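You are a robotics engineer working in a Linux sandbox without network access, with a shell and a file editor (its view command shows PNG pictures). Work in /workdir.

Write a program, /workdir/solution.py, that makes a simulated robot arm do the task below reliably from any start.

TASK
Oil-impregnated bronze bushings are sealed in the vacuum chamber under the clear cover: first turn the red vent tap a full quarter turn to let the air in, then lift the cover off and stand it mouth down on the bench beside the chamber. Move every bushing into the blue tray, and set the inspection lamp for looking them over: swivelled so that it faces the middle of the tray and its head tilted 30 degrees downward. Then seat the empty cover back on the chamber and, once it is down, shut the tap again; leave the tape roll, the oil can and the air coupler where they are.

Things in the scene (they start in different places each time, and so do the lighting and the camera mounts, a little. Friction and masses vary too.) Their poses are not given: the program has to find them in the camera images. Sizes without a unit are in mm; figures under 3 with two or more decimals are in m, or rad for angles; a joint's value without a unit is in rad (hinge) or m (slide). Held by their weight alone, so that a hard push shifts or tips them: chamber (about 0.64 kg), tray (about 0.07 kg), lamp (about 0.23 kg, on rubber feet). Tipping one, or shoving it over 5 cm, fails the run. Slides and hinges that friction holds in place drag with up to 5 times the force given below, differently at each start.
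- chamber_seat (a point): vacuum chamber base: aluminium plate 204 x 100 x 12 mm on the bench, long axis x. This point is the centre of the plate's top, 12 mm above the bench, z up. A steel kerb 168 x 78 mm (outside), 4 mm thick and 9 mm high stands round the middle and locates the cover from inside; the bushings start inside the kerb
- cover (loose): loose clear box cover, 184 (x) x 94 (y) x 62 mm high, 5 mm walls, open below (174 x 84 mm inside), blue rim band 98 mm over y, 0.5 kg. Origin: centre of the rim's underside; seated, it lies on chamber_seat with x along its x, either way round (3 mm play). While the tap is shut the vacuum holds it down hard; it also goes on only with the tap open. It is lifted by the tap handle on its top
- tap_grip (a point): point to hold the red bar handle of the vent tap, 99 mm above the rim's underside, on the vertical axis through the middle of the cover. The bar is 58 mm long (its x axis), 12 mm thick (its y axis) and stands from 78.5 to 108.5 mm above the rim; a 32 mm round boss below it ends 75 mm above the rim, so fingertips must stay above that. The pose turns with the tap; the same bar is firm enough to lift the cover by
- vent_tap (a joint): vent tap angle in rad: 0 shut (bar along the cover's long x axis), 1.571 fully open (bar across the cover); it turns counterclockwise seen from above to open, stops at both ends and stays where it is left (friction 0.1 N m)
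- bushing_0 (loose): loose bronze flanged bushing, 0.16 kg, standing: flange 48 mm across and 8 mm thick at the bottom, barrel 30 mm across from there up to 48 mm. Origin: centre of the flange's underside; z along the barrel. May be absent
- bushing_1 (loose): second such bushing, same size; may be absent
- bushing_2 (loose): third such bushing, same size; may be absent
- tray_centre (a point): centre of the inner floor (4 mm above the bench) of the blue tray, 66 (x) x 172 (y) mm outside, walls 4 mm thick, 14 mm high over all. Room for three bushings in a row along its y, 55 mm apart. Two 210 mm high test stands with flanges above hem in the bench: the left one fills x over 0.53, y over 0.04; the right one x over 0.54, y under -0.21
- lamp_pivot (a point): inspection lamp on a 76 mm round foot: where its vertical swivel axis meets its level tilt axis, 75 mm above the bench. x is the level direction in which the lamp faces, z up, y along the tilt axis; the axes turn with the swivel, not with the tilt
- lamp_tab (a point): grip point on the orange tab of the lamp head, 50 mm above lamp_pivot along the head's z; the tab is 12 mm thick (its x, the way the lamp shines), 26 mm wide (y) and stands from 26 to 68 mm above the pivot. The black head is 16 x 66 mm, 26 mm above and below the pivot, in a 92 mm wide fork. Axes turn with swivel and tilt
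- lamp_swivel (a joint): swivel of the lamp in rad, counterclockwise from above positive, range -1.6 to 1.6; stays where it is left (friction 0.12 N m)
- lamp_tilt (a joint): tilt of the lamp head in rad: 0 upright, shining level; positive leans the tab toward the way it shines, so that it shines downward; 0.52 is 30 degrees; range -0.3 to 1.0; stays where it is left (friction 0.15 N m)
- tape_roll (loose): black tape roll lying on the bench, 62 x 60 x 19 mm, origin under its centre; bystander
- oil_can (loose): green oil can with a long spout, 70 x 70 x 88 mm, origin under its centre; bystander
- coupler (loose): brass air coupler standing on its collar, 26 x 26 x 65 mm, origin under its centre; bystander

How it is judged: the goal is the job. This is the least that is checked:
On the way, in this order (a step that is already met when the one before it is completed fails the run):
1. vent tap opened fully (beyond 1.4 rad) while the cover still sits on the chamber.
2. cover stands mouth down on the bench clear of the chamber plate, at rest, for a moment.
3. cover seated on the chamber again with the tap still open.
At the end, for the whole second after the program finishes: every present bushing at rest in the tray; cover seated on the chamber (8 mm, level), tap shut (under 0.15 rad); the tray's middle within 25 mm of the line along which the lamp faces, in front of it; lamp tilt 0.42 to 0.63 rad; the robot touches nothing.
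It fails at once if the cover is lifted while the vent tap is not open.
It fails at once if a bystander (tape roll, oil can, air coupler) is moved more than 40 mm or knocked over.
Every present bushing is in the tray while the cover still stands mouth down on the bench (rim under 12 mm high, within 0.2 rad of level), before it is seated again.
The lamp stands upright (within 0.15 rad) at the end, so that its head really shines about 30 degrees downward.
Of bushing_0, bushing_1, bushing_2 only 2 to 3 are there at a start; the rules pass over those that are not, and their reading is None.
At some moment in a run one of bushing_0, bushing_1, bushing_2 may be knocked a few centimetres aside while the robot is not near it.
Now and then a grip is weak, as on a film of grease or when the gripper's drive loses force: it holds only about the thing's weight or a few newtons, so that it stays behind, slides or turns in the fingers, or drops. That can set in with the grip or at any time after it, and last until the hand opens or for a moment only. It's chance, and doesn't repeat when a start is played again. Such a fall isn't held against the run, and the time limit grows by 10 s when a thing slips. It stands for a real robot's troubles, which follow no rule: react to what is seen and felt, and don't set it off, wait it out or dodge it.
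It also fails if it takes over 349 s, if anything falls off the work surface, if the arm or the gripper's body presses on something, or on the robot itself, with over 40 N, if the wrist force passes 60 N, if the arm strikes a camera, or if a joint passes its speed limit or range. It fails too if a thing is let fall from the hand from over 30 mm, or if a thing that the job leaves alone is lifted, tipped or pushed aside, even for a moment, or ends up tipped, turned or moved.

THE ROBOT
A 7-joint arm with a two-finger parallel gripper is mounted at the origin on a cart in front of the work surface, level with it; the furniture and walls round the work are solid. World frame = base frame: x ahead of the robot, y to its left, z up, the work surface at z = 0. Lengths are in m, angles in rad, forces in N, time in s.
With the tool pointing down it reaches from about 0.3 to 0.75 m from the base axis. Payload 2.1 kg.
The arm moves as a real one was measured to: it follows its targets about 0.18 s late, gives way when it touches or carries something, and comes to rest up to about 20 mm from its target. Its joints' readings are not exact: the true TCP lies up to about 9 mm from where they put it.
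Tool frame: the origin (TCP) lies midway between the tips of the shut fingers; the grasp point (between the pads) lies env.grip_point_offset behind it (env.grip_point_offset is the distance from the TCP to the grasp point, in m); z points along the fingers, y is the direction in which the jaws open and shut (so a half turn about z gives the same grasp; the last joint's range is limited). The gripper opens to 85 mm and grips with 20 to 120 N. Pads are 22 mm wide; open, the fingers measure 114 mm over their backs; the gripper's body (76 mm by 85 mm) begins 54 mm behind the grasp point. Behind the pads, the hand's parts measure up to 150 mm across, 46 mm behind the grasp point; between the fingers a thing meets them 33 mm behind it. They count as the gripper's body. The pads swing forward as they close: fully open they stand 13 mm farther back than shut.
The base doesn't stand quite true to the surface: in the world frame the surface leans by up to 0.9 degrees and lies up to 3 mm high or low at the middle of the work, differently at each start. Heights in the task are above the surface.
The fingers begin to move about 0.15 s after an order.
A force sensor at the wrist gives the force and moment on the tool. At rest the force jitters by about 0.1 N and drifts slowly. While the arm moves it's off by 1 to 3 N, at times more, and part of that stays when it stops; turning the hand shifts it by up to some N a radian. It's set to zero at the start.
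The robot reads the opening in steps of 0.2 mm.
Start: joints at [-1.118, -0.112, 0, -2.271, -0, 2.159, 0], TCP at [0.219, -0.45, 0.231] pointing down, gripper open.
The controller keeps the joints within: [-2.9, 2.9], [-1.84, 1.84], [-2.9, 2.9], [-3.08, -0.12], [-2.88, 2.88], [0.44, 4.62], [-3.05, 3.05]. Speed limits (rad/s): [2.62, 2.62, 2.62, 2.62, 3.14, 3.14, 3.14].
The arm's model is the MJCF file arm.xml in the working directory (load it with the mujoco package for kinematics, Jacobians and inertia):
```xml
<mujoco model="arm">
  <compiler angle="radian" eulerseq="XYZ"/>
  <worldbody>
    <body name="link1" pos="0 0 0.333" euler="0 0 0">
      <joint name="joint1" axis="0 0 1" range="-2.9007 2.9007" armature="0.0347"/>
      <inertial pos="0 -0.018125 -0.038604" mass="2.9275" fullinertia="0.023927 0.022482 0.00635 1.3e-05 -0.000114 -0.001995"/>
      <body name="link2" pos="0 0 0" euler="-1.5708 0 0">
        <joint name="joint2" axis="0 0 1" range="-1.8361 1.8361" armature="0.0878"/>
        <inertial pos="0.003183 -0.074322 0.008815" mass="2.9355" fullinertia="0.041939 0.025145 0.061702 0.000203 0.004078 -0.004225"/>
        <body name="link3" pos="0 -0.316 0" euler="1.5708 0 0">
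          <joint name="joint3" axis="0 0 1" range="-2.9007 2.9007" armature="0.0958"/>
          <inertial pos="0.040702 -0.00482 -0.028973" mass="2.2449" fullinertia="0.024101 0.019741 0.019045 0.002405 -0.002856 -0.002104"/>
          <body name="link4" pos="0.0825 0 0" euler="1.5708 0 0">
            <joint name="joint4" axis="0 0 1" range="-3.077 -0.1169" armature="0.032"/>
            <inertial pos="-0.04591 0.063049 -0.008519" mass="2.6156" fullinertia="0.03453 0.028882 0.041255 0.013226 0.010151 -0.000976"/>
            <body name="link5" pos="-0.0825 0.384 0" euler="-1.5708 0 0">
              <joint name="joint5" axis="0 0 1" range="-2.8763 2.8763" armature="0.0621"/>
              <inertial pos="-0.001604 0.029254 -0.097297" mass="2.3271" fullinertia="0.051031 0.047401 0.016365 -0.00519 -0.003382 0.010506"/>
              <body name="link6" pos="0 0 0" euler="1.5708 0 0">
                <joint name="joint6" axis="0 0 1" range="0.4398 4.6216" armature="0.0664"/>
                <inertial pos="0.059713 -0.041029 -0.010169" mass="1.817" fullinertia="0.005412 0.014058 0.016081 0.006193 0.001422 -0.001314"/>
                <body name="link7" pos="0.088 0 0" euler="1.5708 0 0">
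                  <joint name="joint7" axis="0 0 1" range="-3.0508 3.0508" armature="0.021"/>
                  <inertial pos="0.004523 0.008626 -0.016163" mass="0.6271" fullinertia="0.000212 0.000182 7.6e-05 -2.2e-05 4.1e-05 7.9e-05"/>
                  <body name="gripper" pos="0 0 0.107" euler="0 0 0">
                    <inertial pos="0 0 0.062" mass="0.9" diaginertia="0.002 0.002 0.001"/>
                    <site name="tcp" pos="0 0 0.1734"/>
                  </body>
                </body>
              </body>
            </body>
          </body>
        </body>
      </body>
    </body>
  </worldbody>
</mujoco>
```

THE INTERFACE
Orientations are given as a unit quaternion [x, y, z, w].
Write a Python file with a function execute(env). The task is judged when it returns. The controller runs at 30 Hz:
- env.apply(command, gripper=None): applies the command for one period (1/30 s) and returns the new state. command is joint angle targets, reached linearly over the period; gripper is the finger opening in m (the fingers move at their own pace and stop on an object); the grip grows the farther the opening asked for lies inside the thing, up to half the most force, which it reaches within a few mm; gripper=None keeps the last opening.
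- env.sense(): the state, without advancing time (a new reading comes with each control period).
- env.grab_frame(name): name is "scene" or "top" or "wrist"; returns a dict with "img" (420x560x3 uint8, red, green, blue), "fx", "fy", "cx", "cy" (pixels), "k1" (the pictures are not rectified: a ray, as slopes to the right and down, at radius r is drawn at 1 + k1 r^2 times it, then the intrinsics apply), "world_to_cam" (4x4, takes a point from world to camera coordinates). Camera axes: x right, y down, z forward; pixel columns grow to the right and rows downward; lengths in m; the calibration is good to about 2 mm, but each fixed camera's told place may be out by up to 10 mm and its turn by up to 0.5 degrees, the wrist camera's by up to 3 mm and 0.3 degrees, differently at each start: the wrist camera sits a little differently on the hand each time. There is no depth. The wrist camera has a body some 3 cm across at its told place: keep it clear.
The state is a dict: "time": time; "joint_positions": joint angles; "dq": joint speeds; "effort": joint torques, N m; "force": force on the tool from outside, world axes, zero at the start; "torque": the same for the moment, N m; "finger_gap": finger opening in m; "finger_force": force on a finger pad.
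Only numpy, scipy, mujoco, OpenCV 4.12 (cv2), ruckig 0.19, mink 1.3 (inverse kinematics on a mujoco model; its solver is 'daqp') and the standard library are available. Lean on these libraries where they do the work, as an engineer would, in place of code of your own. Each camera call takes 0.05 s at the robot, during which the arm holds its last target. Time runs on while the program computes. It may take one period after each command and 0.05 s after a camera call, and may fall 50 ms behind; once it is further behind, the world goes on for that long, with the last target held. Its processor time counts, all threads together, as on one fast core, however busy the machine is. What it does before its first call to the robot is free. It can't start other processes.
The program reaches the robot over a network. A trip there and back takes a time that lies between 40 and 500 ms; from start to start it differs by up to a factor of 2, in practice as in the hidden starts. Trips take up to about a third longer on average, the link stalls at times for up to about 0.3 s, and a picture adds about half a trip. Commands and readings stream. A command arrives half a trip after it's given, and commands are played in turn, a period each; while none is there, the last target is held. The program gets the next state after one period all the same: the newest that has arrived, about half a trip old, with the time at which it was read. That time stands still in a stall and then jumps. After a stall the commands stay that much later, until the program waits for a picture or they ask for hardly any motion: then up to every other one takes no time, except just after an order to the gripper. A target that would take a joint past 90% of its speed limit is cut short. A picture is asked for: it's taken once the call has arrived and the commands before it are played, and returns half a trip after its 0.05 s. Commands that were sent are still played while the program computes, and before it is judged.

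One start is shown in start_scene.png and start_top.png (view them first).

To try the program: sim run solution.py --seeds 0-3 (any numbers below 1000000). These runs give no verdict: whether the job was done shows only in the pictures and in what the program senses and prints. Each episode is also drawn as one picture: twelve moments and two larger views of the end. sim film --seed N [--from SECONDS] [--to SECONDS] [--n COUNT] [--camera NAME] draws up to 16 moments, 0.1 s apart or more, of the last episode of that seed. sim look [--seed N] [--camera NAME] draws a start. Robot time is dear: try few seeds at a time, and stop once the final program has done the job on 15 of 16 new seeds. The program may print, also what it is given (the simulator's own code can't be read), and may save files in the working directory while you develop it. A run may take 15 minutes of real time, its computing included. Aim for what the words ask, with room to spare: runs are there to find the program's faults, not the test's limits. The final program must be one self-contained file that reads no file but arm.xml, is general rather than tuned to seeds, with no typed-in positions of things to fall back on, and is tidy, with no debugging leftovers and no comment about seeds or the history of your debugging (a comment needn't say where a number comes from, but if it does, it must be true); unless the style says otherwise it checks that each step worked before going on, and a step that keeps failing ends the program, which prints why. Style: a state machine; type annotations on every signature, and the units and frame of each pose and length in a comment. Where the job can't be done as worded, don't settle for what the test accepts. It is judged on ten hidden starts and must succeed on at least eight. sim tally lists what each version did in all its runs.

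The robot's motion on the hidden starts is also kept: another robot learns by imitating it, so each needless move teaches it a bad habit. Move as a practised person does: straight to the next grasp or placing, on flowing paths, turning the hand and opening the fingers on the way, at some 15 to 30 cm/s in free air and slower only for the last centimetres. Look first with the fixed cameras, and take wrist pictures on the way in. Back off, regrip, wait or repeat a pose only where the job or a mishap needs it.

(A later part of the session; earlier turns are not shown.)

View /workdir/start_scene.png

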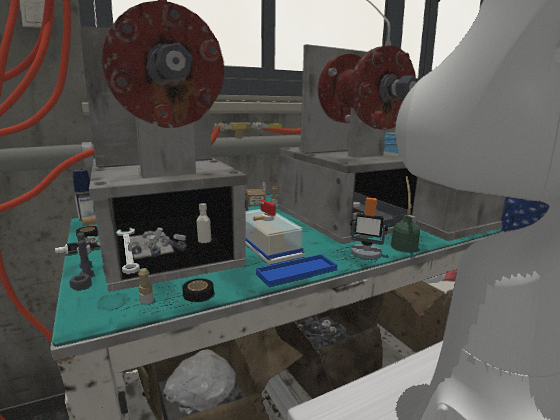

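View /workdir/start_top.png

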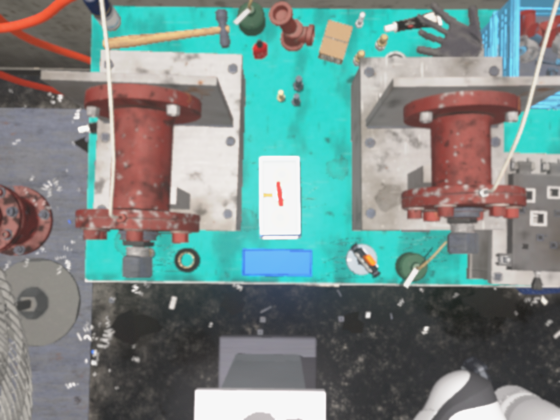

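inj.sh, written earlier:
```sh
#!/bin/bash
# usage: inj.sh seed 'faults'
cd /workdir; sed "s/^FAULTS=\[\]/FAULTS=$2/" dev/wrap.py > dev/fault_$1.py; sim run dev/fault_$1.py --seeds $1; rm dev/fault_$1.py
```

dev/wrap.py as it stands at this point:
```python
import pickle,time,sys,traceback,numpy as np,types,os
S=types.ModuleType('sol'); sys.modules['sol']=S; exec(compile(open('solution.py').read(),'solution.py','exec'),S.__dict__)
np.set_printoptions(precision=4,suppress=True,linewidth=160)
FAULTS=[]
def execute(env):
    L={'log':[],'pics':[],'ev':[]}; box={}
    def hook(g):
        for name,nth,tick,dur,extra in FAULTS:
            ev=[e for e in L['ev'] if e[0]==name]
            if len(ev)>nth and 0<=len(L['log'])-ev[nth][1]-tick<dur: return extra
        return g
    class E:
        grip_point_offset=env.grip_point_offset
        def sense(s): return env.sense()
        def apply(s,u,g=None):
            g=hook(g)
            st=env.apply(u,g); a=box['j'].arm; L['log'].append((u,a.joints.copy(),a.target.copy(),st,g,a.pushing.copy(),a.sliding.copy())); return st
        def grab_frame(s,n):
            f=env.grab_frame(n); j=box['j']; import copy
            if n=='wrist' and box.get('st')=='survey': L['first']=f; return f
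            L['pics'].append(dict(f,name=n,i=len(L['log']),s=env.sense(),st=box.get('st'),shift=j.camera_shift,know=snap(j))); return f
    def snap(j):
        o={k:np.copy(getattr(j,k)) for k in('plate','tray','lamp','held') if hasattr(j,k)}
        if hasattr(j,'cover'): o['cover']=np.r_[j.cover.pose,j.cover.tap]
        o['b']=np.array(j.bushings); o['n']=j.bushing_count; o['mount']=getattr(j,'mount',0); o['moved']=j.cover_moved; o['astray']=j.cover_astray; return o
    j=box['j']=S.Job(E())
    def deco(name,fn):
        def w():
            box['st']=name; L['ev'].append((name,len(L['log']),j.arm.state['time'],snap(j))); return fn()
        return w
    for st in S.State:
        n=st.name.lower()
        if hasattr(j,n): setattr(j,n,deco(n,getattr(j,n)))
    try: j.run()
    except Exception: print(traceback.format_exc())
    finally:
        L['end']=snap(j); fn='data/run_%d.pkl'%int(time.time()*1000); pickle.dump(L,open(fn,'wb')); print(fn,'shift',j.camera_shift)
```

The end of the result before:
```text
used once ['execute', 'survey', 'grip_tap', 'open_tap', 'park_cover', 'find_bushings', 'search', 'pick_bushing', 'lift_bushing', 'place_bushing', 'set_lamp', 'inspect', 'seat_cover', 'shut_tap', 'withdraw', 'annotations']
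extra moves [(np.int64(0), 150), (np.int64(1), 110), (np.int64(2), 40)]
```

```bash
cd /workdir/dev; python - <<'E'
s=open('wrap.py').read()
s=s.replace("FAULTS=[]\n","FAULTS=[]\nMISPLACE={}\n")
s=s.replace("    try: j.run()","""    hts=j.hand_to_set
    def hts2(spot):
        n=sum(e[0]=='place_bushing' for e in L['ev'])-1
        return hts(spot+S.make_pose(*MISPLACE[n])) if box['st']=='place_bushing' and n in MISPLACE else hts(spot)
    j.hand_to_set=hts2
    try: j.run()""")
open('wrap.py','w').write(s)
E
sed -i 's|sed "s/^FAULTS=\\\[\\\]/FAULTS=$2/"|sed -e "s/^FAULTS=\\[\\]/FAULTS=$2/" -e "s/^MISPLACE={}/MISPLACE=${3:-dict()}/"|' inj.sh; cat inj.sh
(./inj.sh 15 "[]" "{1:(0,0.028,0)}" & ./inj.sh 18 "[]" "{0:(0.016,0,0.01),2:(0,-0.018,0.01)}"; wait); python rep.py 2
```

```text
#!/bin/bash
# usage: inj.sh seed 'faults'
cd /workdir; sed -e "s/^FAULTS=\[\]/FAULTS=$2/" -e "s/^MISPLACE={}/MISPLACE=${3:-dict()}/" dev/wrap.py > dev/fault_$1.py; sim run dev/fault_$1.py --seeds $1; rm dev/fault_$1.py
seed 15: ran (64.0 s, 1.0 s of it while the program computed)
  peaks (forces smoothed over 0.04 s; joint_speed as a share of its limit): {'wrist_N': 21.83, 'joint_speed': 0.54}
  printed:
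    31.3 s, PLACE_BUSHING: the bushings in the tray leave no room
    Done: 3 bushings in the tray, lamp set, chamber shut.
    data/run_1799223447814.pkl shift [-0.0009  0.0031 -0.0013]
seed 18: ran (68.68 s, 1.37 s of it while the program computed)
  peaks (forces smoothed over 0.04 s; joint_speed as a share of its limit): {'wrist_N': 21.45, 'joint_speed': 0.57}
  printed:
    36.8 s, PLACE_BUSHING: the bushings in the tray leave no room
    Done: 3 bushings in the tray, lamp set, chamber shut.
    data/run_1799223460067.pkl shift [-0.0027  0.0001 -0.0024]
seed 15 drawn, picture: /workdir/pics/film_51_15.png
1 run
seed 18 drawn, picture: /workdir/pics/film_52_18.png
1 run
1799223447814.pkl grip_t:4/3 open_t:10/3 park_c:8/2 find_b:3/2 pick_b:18/6 lift_b:3/4 place_:3/2 pick_b:16/5 lift_b:4/3 place_:4/2 pick_b:16/5 lift_b:3/3 place_:2/3 pick_b:4/3 lift_b:3/1 place_:3/3 pick_b:5/4 lift_b:2/3 place_:3/3 set_la:22/3 inspec:3/4 grip_t:3/3 seat_c:7/3 shut_t:10/3 withdr:8/3
   track rms [0.6 0.6 0.5 3.5 1.4 1.3] max [1.  1.9 0.9 8.1 2.7 3.4]
   stand clr grip_t:14 open_t:14 park_c:11 find_b:10 pick_b:14 lift_b:10 place_:10 pick_b:11 lift_b:17 place_:62 pick_b:20 lift_b:22 place_:15 pick_b:14 lift_b:82 place_:73 pick_b:13 lift_b:15 place_:32 set_la:12 inspec:29 grip_t:8 seat_c:8 shut_t:13 withdr:14
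   bush [[-2.2, -58.4, 1.5, 0.0], [-1.6, 53.5, 1.6, 0.02], [4.6, -9.8, 1.7, 0.01]] cover [  2.3  -0.1  -0.1 -36.8   0.1   2.3] tap -0.000
   lamp aim 0.045 tilt 0.513 moved [-3.5 -3.8  2.8] tray [[0.4639, -0.0355]] [ 0.4665 -0.0365] plate [ 0.6439 -0.0341  0.0104 -0.047 ] [ 0.6441 -0.0329  0.0119 -0.0486]
1799223460067.pkl grip_t:6/3 open_t:10/2 park_c:8/3 find_b:2/3 pick_b:3/4 lift_b:4/2 place_:3/2 pick_b:4/3 lift_b:4/4 place_:4/4 pick_b:7/4 lift_b:4/3 place_:5/3 pick_b:2/4 lift_b:3/3 place_:2/3 pick_b:3/2 lift_b:4/2 place_:4/2 pick_b:17/6 lift_b:4/3 place_:2/3 set_la:22/4 inspec:2/5 grip_t:9/4 seat_c:7/5 shut_t:10/4 withdr:8/4
   track rms [0.6 0.8 0.6 3.1 1.4 1.9] max [1.7 2.  2.3 7.6 3.3 4. ]
   stand clr grip_t:11 open_t:14 park_c:13 find_b:12 pick_b:14 lift_b:15 place_:30 pick_b:24 lift_b:30 place_:34 pick_b:33 lift_b:55 place_:55 pick_b:16 lift_b:18 place_:17 pick_b:17 lift_b:78 place_:59 pick_b:15 lift_b:17 place_:56 set_la:21 inspec:30 grip_t:13 seat_c:14 shut_t:14 withdr:16
   bush [[-1.5, -54.3, 2.0, 0.02], [-0.5, -1.0, 2.5, 0.03], [-1.0, 52.0, 2.2, 0.03]] cover [  1.3  -0.5   2.  -32.   -5.5 -10.1] tap -0.002
   lamp aim 0.036 tilt 0.515 moved [-3.7 -2.4  0.9] tray [[0.4658, -0.0875]] [ 0.4661 -0.0869] plate [ 0.6314 -0.036   0.0148 -0.0454] [ 0.6322 -0.0356  0.0152 -0.0434]
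```

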